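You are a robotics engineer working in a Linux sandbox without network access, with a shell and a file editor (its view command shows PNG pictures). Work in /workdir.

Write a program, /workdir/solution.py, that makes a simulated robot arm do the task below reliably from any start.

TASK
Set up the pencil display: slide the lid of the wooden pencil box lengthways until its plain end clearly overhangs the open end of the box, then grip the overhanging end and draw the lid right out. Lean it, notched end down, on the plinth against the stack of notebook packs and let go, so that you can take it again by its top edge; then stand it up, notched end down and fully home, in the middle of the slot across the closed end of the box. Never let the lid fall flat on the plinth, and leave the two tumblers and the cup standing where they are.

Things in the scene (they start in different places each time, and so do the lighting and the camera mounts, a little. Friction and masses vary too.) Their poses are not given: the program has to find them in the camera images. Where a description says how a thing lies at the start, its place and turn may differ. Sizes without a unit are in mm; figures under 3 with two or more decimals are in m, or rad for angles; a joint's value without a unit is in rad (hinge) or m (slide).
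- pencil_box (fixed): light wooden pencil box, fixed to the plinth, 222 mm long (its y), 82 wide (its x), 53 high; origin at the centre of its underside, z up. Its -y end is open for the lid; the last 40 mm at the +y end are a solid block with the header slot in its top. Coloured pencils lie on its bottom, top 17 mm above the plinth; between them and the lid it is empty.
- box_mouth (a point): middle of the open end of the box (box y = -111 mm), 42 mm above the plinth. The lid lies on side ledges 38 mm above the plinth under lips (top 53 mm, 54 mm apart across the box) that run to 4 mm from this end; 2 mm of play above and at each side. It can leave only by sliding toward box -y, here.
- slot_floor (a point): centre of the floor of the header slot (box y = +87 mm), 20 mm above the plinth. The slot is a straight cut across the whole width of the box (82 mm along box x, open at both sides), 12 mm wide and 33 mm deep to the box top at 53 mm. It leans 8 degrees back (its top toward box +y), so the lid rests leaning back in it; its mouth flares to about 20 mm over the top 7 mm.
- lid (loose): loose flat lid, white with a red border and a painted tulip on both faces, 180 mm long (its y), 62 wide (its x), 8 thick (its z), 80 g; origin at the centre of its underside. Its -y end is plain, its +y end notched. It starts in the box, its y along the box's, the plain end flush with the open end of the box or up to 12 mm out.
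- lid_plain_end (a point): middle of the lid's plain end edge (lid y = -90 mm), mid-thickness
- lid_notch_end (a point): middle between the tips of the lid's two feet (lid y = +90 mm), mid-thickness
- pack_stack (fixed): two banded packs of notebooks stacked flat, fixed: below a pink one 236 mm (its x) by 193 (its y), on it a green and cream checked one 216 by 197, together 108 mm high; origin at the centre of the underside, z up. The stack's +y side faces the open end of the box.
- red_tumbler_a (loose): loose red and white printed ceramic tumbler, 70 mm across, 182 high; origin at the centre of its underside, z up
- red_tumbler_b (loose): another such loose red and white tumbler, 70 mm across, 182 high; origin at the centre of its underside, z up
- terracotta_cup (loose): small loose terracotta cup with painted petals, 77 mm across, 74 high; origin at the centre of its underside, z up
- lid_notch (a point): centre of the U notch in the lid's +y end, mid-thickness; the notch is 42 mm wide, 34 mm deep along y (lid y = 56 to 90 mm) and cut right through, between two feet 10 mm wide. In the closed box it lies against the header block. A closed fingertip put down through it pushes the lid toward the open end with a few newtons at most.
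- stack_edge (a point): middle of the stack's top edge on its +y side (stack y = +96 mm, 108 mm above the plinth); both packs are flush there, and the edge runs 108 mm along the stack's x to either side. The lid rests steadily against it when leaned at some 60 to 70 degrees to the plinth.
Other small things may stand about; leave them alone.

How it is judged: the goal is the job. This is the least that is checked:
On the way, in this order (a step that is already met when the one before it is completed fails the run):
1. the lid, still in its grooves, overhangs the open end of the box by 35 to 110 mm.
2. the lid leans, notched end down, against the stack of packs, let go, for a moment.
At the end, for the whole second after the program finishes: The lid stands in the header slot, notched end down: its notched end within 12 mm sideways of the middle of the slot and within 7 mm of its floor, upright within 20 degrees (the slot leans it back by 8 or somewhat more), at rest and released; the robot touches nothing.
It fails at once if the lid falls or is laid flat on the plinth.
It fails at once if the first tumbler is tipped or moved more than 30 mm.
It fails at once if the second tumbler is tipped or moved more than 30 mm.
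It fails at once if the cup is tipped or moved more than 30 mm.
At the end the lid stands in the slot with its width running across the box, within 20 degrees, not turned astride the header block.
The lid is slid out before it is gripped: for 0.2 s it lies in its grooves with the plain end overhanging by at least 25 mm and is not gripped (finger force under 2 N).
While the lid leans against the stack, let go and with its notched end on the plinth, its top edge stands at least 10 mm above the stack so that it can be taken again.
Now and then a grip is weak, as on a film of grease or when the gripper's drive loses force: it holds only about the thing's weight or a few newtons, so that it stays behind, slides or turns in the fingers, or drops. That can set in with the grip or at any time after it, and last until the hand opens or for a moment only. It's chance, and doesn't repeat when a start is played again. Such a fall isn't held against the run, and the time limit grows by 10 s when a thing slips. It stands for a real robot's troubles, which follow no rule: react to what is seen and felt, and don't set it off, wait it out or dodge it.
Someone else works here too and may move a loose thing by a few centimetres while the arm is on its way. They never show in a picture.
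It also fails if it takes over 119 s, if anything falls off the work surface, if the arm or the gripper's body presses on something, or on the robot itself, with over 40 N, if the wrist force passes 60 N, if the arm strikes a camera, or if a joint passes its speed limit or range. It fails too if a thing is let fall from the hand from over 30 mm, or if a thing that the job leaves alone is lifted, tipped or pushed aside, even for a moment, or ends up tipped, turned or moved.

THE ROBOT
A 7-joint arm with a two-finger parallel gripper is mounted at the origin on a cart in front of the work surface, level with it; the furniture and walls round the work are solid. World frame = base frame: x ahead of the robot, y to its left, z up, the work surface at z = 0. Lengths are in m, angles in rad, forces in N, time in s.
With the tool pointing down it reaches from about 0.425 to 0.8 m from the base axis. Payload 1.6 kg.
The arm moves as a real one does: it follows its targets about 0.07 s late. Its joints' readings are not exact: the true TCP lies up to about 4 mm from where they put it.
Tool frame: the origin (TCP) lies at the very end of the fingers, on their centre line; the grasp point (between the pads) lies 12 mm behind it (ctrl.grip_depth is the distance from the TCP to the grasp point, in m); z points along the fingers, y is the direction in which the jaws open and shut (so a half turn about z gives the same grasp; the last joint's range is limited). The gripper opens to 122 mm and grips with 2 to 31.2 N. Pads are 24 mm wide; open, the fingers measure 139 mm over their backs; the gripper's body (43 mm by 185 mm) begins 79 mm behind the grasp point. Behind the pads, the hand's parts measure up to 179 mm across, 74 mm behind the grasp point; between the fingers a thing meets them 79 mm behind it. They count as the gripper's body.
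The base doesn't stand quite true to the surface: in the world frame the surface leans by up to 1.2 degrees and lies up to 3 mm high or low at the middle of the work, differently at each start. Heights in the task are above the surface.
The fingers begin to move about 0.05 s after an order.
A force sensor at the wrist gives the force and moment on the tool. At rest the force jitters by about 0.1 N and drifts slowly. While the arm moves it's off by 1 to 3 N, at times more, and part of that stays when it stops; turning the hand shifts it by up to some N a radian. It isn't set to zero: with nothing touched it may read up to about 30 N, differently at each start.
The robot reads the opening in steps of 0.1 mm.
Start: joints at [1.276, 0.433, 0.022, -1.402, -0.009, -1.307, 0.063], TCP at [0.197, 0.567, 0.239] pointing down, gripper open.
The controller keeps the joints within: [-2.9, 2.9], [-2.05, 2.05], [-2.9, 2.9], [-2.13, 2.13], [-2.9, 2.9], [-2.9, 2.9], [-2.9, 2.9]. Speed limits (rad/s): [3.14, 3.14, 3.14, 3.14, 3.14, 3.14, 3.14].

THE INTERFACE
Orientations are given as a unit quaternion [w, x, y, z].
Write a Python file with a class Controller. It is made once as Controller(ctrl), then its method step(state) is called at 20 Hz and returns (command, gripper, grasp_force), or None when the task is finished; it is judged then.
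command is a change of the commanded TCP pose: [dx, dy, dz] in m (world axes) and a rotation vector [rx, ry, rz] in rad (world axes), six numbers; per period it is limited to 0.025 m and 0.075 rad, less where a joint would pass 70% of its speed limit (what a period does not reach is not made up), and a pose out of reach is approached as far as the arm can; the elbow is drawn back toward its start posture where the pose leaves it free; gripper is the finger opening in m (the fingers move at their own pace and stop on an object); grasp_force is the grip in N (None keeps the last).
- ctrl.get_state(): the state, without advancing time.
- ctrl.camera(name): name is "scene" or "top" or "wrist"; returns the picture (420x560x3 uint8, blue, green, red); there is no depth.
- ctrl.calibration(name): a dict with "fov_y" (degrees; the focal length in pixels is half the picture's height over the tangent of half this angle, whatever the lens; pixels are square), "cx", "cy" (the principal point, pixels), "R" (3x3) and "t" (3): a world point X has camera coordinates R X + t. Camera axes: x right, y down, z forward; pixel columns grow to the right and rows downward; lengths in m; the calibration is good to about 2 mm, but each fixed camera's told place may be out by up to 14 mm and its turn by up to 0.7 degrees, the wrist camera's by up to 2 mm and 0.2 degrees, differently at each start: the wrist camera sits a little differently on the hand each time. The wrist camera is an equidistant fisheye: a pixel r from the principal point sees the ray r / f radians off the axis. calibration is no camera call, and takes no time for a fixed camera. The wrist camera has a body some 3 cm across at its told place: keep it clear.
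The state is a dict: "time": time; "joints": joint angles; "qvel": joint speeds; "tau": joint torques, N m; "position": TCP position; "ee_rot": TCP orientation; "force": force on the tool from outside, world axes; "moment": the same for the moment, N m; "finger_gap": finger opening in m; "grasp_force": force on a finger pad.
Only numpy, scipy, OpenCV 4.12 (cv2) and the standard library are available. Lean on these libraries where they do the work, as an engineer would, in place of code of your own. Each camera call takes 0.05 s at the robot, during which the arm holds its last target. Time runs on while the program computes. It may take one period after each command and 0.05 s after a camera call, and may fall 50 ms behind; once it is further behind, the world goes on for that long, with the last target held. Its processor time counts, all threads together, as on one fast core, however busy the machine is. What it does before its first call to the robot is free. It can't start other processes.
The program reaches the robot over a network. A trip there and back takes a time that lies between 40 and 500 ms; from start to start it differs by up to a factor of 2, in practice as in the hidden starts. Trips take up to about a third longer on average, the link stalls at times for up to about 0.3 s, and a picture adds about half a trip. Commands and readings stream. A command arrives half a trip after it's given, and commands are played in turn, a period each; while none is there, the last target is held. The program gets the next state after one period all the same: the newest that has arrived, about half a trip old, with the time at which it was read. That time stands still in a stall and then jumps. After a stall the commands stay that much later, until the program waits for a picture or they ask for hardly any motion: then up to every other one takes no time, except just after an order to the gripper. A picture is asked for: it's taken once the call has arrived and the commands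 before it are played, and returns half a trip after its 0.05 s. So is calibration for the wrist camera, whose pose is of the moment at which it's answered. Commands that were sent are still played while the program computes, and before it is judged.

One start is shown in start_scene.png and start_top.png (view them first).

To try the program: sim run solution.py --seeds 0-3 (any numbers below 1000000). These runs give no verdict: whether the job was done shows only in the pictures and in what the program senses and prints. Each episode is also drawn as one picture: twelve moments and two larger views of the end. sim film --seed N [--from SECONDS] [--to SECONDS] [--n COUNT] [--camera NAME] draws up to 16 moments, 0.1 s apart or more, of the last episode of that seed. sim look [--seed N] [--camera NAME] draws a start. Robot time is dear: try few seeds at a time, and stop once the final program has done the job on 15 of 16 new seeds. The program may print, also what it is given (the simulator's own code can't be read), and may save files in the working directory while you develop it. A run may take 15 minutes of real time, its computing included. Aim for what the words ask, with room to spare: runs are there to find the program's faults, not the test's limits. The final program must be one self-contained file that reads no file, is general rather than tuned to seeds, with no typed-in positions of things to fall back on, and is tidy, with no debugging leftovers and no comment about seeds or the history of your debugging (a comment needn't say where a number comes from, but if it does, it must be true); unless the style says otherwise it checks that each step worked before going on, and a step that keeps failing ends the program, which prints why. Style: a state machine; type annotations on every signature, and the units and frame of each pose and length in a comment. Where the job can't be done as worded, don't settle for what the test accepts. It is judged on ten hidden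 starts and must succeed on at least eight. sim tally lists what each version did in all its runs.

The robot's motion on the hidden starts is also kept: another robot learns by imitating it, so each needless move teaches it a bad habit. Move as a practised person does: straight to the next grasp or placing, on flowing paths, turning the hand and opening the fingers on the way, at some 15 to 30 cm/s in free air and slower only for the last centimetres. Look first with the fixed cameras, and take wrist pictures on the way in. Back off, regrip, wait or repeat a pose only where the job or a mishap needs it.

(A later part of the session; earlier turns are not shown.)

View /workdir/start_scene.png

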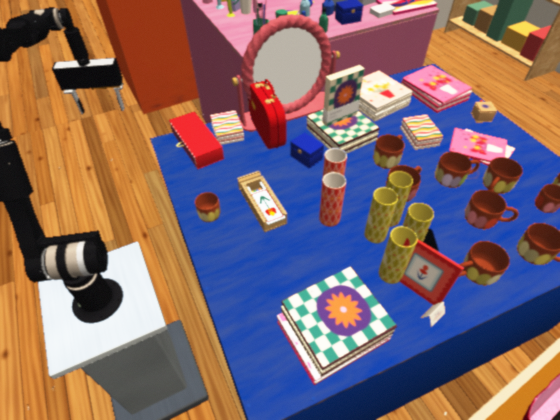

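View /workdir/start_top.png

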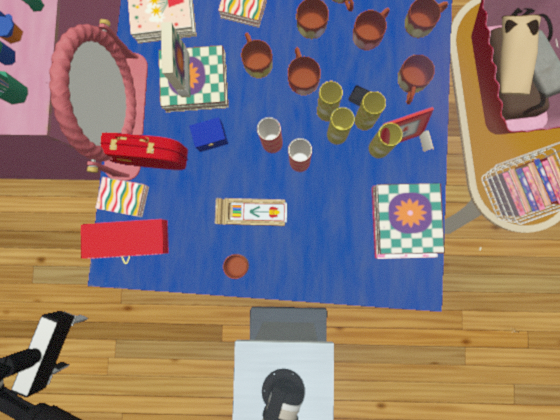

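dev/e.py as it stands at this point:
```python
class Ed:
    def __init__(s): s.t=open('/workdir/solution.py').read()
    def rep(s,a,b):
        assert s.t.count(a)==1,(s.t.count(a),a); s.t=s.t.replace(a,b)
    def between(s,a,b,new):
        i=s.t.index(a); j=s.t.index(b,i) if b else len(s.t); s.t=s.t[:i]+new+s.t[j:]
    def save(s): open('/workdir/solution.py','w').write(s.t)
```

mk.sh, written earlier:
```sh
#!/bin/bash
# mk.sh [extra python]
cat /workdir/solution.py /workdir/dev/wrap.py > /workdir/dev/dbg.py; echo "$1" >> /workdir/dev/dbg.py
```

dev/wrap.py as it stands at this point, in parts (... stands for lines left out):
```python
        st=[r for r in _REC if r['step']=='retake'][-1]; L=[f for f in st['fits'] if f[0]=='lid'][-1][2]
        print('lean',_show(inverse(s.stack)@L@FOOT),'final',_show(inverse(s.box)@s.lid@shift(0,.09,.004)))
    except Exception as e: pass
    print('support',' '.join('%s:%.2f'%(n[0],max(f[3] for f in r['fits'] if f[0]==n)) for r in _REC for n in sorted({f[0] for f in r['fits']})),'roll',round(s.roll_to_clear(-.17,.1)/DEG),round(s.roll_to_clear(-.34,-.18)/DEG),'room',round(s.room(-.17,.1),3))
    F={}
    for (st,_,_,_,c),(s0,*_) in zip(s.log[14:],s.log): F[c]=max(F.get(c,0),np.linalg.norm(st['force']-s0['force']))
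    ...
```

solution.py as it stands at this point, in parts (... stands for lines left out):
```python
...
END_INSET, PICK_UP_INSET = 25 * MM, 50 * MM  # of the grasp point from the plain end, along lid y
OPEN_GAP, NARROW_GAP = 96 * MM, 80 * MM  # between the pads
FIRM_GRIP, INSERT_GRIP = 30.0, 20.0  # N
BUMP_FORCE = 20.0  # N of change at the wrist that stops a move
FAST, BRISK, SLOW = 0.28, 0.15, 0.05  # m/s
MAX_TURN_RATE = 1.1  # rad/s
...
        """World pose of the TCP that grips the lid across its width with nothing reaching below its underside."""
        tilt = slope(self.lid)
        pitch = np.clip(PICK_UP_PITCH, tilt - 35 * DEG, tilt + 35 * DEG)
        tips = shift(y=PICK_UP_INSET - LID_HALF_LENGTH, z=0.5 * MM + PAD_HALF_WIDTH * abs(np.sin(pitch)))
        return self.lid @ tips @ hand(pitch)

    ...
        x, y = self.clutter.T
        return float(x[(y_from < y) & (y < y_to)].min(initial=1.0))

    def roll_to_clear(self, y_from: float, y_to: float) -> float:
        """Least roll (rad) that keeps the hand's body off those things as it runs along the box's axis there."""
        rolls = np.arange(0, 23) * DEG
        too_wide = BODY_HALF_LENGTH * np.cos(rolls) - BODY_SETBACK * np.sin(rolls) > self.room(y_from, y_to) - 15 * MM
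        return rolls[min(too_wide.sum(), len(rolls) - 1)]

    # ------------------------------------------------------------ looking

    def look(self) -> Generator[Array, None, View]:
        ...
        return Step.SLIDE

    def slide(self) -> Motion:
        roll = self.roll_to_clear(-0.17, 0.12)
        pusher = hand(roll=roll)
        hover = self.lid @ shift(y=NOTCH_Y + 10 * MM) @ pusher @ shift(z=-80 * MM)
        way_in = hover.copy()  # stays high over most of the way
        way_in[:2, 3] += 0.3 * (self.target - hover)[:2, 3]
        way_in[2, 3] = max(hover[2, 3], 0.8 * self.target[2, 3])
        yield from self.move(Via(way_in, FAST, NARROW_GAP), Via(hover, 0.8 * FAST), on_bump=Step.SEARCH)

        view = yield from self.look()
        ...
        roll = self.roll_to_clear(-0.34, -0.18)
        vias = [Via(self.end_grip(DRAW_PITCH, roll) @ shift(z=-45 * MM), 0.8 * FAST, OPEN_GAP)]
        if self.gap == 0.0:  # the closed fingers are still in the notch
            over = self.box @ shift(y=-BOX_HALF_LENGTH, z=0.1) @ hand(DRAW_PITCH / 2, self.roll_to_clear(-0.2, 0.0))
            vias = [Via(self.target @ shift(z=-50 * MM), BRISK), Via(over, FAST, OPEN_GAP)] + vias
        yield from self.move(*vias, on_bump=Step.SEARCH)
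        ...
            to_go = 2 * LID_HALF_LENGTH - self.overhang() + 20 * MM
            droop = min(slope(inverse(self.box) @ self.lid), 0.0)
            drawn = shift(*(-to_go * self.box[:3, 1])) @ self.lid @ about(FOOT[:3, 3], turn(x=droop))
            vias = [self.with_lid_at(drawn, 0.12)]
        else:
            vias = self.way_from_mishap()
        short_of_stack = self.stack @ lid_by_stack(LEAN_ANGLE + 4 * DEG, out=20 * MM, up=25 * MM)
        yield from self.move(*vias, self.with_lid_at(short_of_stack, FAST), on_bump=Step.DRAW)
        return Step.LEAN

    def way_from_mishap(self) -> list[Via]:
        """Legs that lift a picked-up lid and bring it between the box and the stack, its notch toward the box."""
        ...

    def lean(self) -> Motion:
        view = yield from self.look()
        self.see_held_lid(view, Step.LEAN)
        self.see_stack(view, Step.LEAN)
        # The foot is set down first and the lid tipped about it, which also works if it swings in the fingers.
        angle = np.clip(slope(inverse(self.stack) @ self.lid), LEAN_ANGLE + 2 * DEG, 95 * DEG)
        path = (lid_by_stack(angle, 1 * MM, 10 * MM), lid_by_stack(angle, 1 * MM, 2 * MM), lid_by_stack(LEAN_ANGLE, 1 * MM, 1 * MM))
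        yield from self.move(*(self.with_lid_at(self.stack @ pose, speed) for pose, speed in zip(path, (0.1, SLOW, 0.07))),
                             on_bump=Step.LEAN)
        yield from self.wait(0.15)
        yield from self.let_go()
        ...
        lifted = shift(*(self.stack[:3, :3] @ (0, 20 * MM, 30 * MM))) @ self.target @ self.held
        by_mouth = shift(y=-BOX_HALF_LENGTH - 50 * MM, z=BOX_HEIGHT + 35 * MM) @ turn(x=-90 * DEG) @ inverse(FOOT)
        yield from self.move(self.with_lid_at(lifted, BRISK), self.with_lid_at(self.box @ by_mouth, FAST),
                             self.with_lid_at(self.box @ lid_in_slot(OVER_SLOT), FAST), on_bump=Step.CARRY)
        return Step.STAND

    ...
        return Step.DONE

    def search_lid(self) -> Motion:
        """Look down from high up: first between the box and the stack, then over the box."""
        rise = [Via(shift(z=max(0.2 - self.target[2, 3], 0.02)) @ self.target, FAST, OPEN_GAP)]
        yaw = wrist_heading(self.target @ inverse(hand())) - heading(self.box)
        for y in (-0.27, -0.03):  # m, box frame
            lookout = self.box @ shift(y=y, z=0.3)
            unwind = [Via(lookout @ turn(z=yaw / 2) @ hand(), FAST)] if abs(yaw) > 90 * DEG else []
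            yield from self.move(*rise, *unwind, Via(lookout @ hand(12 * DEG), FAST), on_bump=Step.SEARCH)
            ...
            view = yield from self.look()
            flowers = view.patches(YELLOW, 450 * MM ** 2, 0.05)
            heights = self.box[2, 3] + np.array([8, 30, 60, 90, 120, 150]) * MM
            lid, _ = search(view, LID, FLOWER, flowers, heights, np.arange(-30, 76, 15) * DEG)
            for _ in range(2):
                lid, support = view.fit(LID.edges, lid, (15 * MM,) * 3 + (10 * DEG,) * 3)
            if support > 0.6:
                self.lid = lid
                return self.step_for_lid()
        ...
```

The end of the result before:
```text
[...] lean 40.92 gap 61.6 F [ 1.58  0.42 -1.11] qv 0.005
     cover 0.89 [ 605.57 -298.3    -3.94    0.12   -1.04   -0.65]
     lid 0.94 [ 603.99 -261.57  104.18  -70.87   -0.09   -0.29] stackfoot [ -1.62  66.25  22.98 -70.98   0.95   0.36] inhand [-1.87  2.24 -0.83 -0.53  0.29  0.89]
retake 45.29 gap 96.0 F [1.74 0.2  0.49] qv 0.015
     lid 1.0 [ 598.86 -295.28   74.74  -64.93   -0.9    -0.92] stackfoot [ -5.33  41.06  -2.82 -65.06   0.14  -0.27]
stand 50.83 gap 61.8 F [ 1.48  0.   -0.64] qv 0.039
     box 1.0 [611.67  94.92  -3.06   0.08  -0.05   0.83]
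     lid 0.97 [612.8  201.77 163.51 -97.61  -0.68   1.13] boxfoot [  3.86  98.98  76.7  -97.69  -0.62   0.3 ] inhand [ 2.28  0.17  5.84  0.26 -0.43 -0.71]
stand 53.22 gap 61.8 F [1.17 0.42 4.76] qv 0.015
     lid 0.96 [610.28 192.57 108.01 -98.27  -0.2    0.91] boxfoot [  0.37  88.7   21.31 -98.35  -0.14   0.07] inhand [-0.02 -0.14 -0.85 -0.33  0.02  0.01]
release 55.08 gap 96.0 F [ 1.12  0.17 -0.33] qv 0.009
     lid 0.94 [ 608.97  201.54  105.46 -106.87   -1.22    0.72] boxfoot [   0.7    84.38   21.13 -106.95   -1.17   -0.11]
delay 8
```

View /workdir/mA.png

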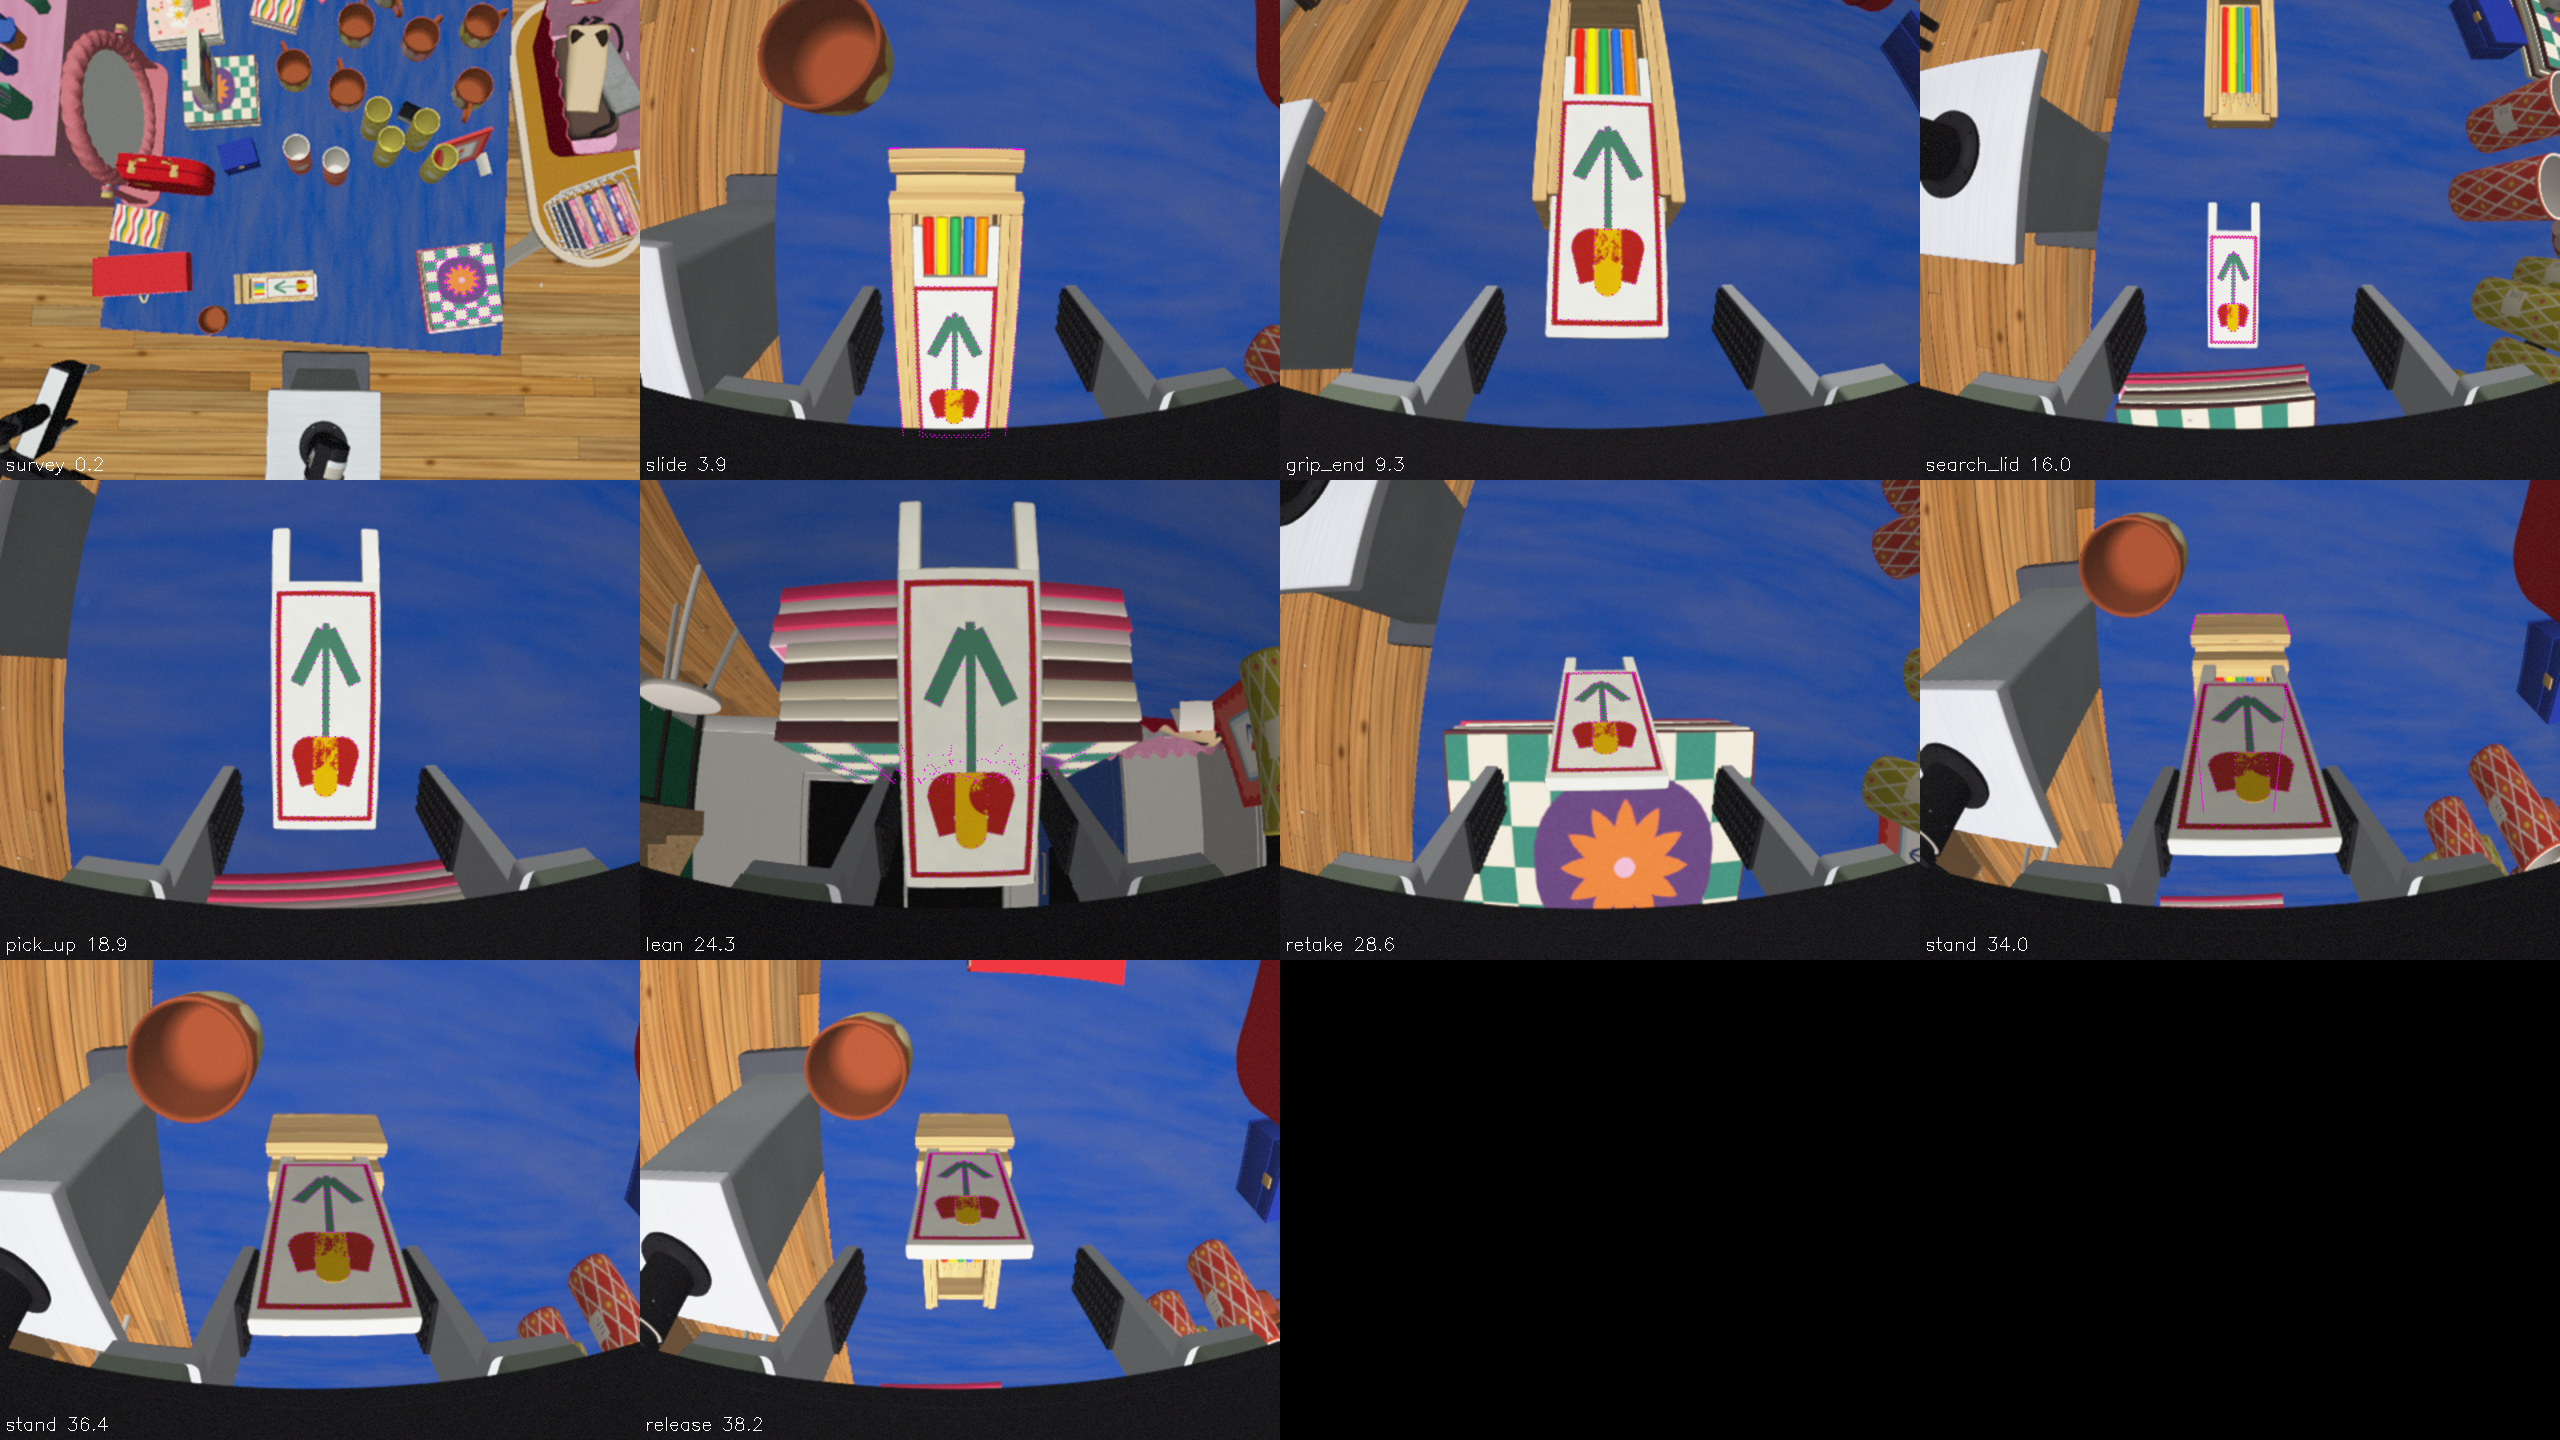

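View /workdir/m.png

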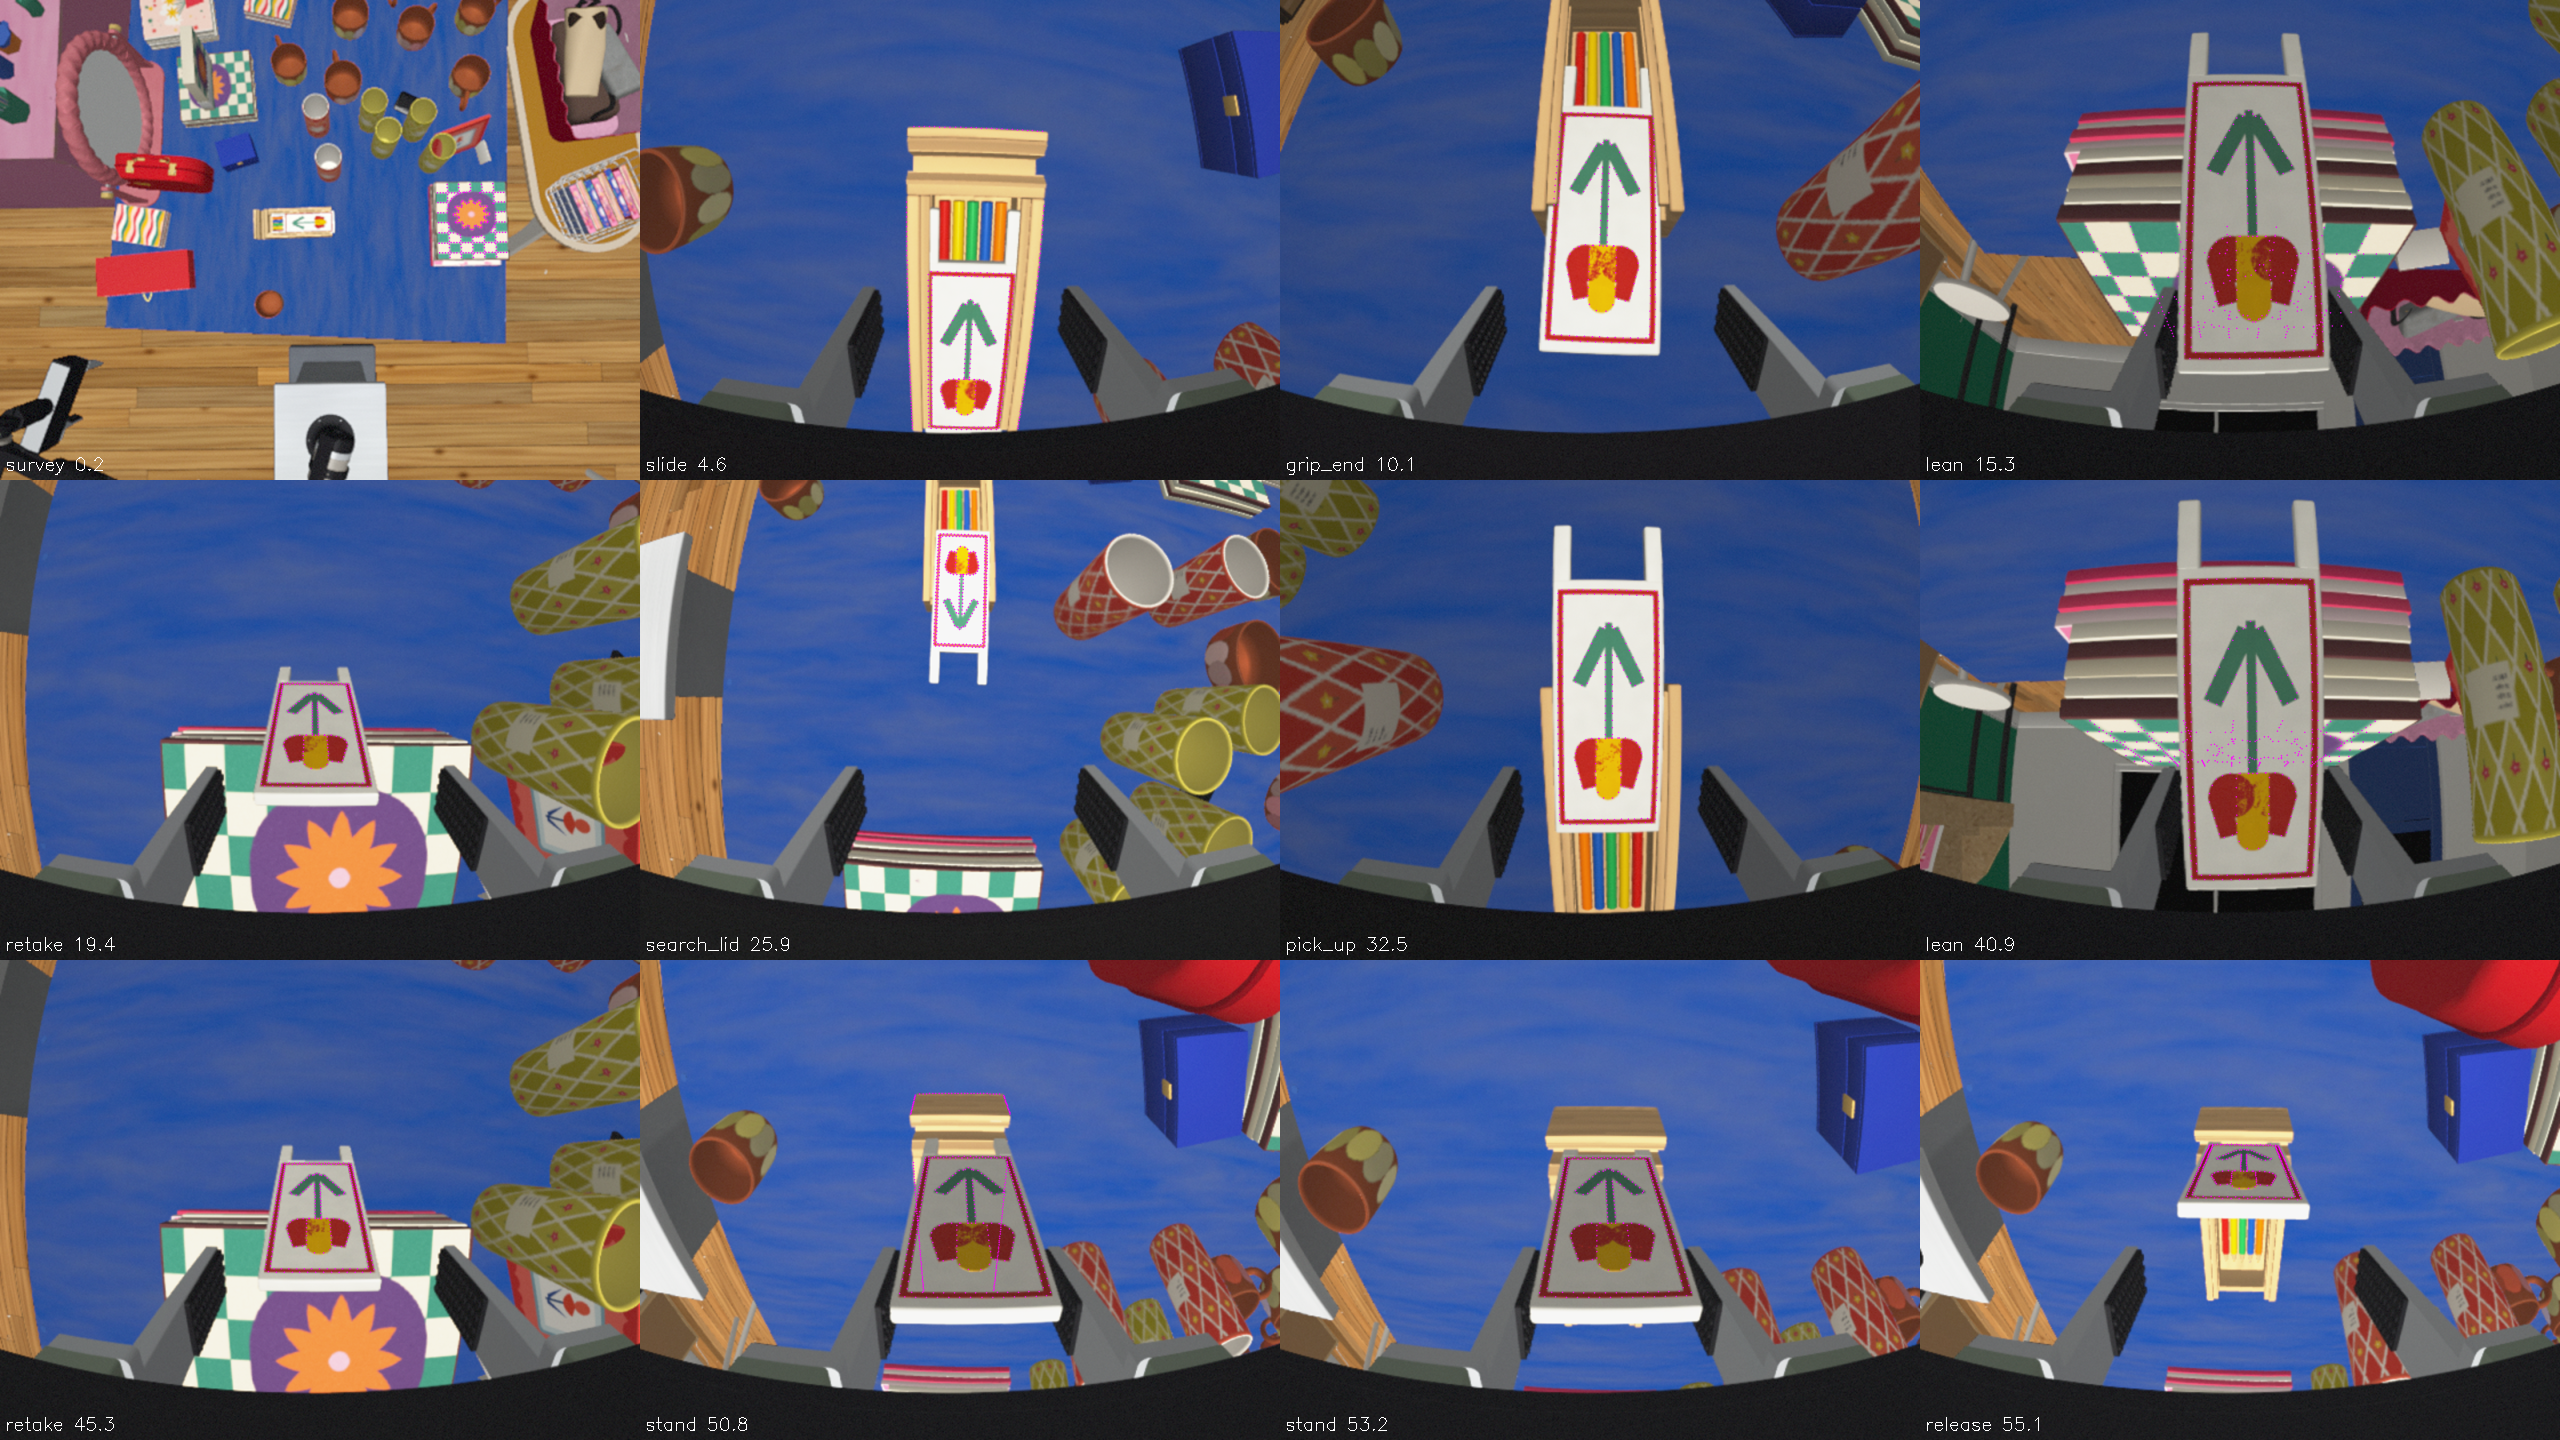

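```bash
cd /workdir; cat > dev/ed5.py <<'EOF'
from e import Ed
e=Ed();rep=e.rep
e.between("    def roll_to_clear(","    # ------------------------------------------------------------ looking",'''    def roll_to_clear(self, y_from: float, y_to: float, margin: float = 15 * MM) -> float:
        """Least roll (rad) that keeps the hand's body `margin` (m) off them as it runs along the box's axis there."""
        rolls = np.arange(0, 23) * DEG
        too_wide = BODY_HALF_LENGTH * np.cos(rolls) - BODY_SETBACK * np.sin(rolls) > self.room(y_from, y_to) - margin
        return rolls[min(too_wide.sum(), len(rolls) - 1)]

    def roll_by_box(self) -> float:
        """Roll (rad) for working over the box; where it comes cheap, it allows for a tumbler being moved closer."""
        stretch = (-0.2, 0.12)  # m, box y
        return max(self.roll_to_clear(*stretch), min(self.roll_to_clear(*stretch, 50 * MM), 14 * DEG))

''')
rep("self.roll_to_clear(-0.17, 0.12)","self.roll_by_box()")
rep("self.roll_to_clear(-0.2, 0.0)","self.roll_by_box()")
rep("Via(way_in, FAST, NARROW_GAP), Via(hover, 0.8 * FAST), on_bump=Step.SEARCH)","Via(way_in, FAST, NARROW_GAP), Via(hover @ shift(z=-25 * MM), 0.8 * FAST),\n                             Via(hover, 0.07), on_bump=Step.SEARCH)")
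rep('''                             self.with_lid_at(self.box @ lid_in_slot(OVER_SLOT), FAST), on_bump=Step.CARRY)''',
'''                             self.with_lid_at(self.box @ lid_in_slot(OVER_SLOT + 15 * MM), FAST),
                             self.with_lid_at(self.box @ lid_in_slot(OVER_SLOT), 0.7 * SLOW), on_bump=Step.CARRY)''')
rep('''            vias = [self.with_lid_at(drawn, 0.12)]
        else:
            vias = self.way_from_mishap()
        short_of_stack = self.stack @ lid_by_stack(LEAN_ANGLE + 4 * DEG, out=20 * MM, up=25 * MM)
''','''            vias = [self.with_lid_at(drawn, 0.12)]
        else:
            vias = self.way_from_mishap()
        short_of_stack = lid_by_stack(LEAN_ANGLE + 4 * DEG, out=20 * MM, up=25 * MM)
        eye_height = (short_of_stack @ inverse(self.held) @ self.mount)[2, 3]  # the camera must look down on the cover
        short_of_stack = self.stack @ shift(z=max(STACK_HEIGHT + 0.1 - eye_height, 0.0)) @ short_of_stack
''')
rep('''        self.see_held_lid(view, Step.LEAN)
        self.see_stack(view, Step.LEAN)
''','''        try:
            self.see_held_lid(view, Step.LEAN)
            self.see_stack(view, Step.LEAN)
        except Mishap:
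            yield from self.move(Via(shift(z=15 * MM) @ self.target, 0.1), on_bump=Step.LEAN)  # for a fresh view
            raise
''')
rep("tips = shift(y=PICK_UP_INSET - LID_HALF_LENGTH, z=0.5 * MM","tips = shift(y=PICK_UP_INSET - LID_HALF_LENGTH, z=1 * MM")
rep("BUMP_FORCE = 20.0","BUMP_FORCE = 25.0")
rep('''"""Look down from high up: first between the box and the stack, then over the box."""''','''"""Look down from high up, at the nearest of a few places along the box's axis first."""''')
rep('''        for y in (-0.27, -0.03):  # m, box frame
''','''        here = (inverse(self.box) @ self.target)[1, 3]
        for y in sorted((-0.45, -0.29, -0.05, 0.08), key=lambda y: abs(y - np.clip(here, -0.29, -0.05))):  # m, box frame
''')
rep("            lid, _ = search(view","            lid, score = search(view")
rep("            if support > 0.6:","            if score > 0.4 and support > 0.6:")
e.save()
EOF
python3 dev/ed5.py; sed -i 's/round(s.roll_to_clear(-.17,.1)\/DEG)/round(s.roll_by_box()\/DEG)/' dev/wrap.py
cat >> dev/wrap.py <<'EOF'
_d2=Controller.dump
def _dump2(s):
    _d2(s)
    im=s.ctrl.camera('top'); cv2.imwrite('/workdir/data/end_%d_%d.png'%(s.box[0,3]*1000,s.box[1,3]*1000),np.hstack([_REC[0]['im'],im,cv2.absdiff(im,_REC[0]['im'])])[90:320])
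    print('qv',[round(float(np.abs(r['st']['qvel']).max()),3) for r in _REC[1:]])
Controller.dump=_dump2
EOF
dev/mk.sh "FAULT=('draw',0,2000,0.0,2)"; sim run dev/dbg.py --seeds 5; python3 dev/an.py
```

View /workdir/m.png

```text
seed 5: ran (39.02 s, 1.38 s of it while the program computed)
  peaks (forces smoothed over 0.04 s; joint_speed as a share of its limit): {'wrist_N': 4.28, 'joint_speed': 0.35}
  printed:
    28.0 s, STAND: the lid has moved by 39 mm in the fingers; next: STAND.
    32.2 s, STAND: the lid has missed the slot; next: STAND.
    The lid stands in the slot.
    saved /workdir/data/run_92192350.pkl box [551.9, 139.7, -3.5, 0.7, -0.0, -5.7]
    lean [-0.3, 41.9, -1.1, -68.3, 0.2, -0.5] final [0.9, 86.7, 22.9, -106.9, 0.0, 0.2]
    support c:0.95 b:1.00 l:0.96 l:0.93 c:0.87 l:0.98 l:1.00 b:1.00 l:0.97 b:1.00 l:0.99 l:0.97 b:1.00 l:0.98 l:0.98 l:0.88 roll 0 0 room 0.208
    dF {'slide': 3.9, 'grip_end': 4.0, 'draw': 4.0, 'lean': 5.2, 'retake': 3.1, 'carry': 4.5, 'stand': 5.9, 'release': 4.8}
    qv [0.002, 0.009, 0.011, 0.013, 0.01, 0.009, 0.001, 0.001, 0.002, 0.003]
seed 5 drawn, picture: /workdir/pics/film_10_5.png
1 run
survey 0.2 gap 121.9 F [ 1.21 -5.61  0.8 ] qv 0.018
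     cover 0.95 [ 484.09 -271.2    -0.      0.     -0.     -4.09]
slide 4.75 gap 80.0 F [ 0.94 -5.49  0.08] qv 0.002
     box 1.0 [552.06 142.01  -1.38   0.67  -0.04  -5.72]
     lid 0.96 [548.17 109.55  33.4   -0.6   -0.1   -5.82] boxfoot [-0.45 57.79 37.16 -1.27 -0.06 -0.1 ]
grip_end 10.17 gap 96.0 F [ 0.92 -6.72 -0.17] qv 0.009
     lid 0.93 [542.19  50.16  35.52   1.44   1.01  -6.73] boxfoot [ 1.06 -2.02 43.19  0.77  1.05 -1.01]
lean 15.6 gap 62.0 F [ 1.08 -3.62 -2.68] qv 0.011
     cover 0.87 [ 488.12 -277.3    -7.82    0.33   -0.11   -3.56]
     lid 0.98 [ 489.8  -253.31  101.85  -89.14   -0.17   -4.16] stackfoot [  0.51  25.51  19.54 -89.47  -0.07  -0.6 ] inhand [  0.69  -5.48 -49.52 -18.58  -0.23   0.13]
retake 21.05 gap 96.0 F [ 0.75 -6.04  0.48] qv 0.013
     lid 1.0 [ 488.22 -269.08   74.76  -68.      0.14   -4.1 ] stackfoot [ -0.3   41.91  -1.11 -68.33   0.24  -0.55]
stand 27.01 gap 62.0 F [ 1.19 -4.16 -1.45] qv 0.01
     box 1.0 [551.57 140.08  -1.74   0.67  -0.05  -5.73]
     lid 0.97 [ 560.27  221.08  161.77 -108.92   -0.05   -6.05] boxfoot [   0.58   56.97   76.42 -109.59   -0.01   -0.32] inhand [  0.67   5.19 -38.92 -11.54  -0.     0.07]
stand 28.66 gap 62.0 F [ 0.74 -4.89 -1.45] qv 0.009
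     box 1.0 [552.32 138.16  -2.66   0.67  -0.04  -5.73]
     lid 0.99 [ 562.99  247.5   165.   -102.31   -0.11   -6.21] boxfoot [  -0.18   95.49   77.77 -102.98   -0.07   -0.49] inhand [-0.01 -0.01 -0.06 -0.01  0.02  0.  ]
stand 31.33 gap 62.0 F [ 0.18 -4.28  2.74] qv 0.001
     lid 0.97 [562.53 236.07 135.74 -97.41  -0.26  -6.39] boxfoot [  0.75  91.35  47.57 -98.08  -0.22  -0.66] inhand [  0.24 -28.52   1.82  -0.09   0.23  -0.14]
stand 32.92 gap 62.1 F [ 1.09 -5.27 -1.11] qv 0.001
     box 1.0 [551.89 139.67  -3.49   0.67  -0.04  -5.73]
     lid 0.98 [562.5  237.87 166.01 -96.81  -0.66  -6.38] boxfoot [  1.77  92.98  78.59 -97.48  -0.62  -0.64] inhand [ 0.88 -0.19  1.52  0.6   0.15 -0.37]
stand 35.24 gap 62.1 F [ 0.85 -4.87  2.88] qv 0.002
     lid 0.98 [561.64 233.23 110.13 -97.31   0.01  -6.12] boxfoot [  0.31  86.86  22.83 -97.98   0.05  -0.39] inhand [-0.46 -2.97 -0.11  0.03  0.01  0.19]
release 37.06 gap 96.0 F [ 0.74 -5.03 -0.84] qv 0.003
     lid 0.88 [ 563.46  246.84  107.95 -106.27   -0.     -5.55] boxfoot [   0.9    86.69   22.91 -106.94    0.04    0.18]
delay 8
```

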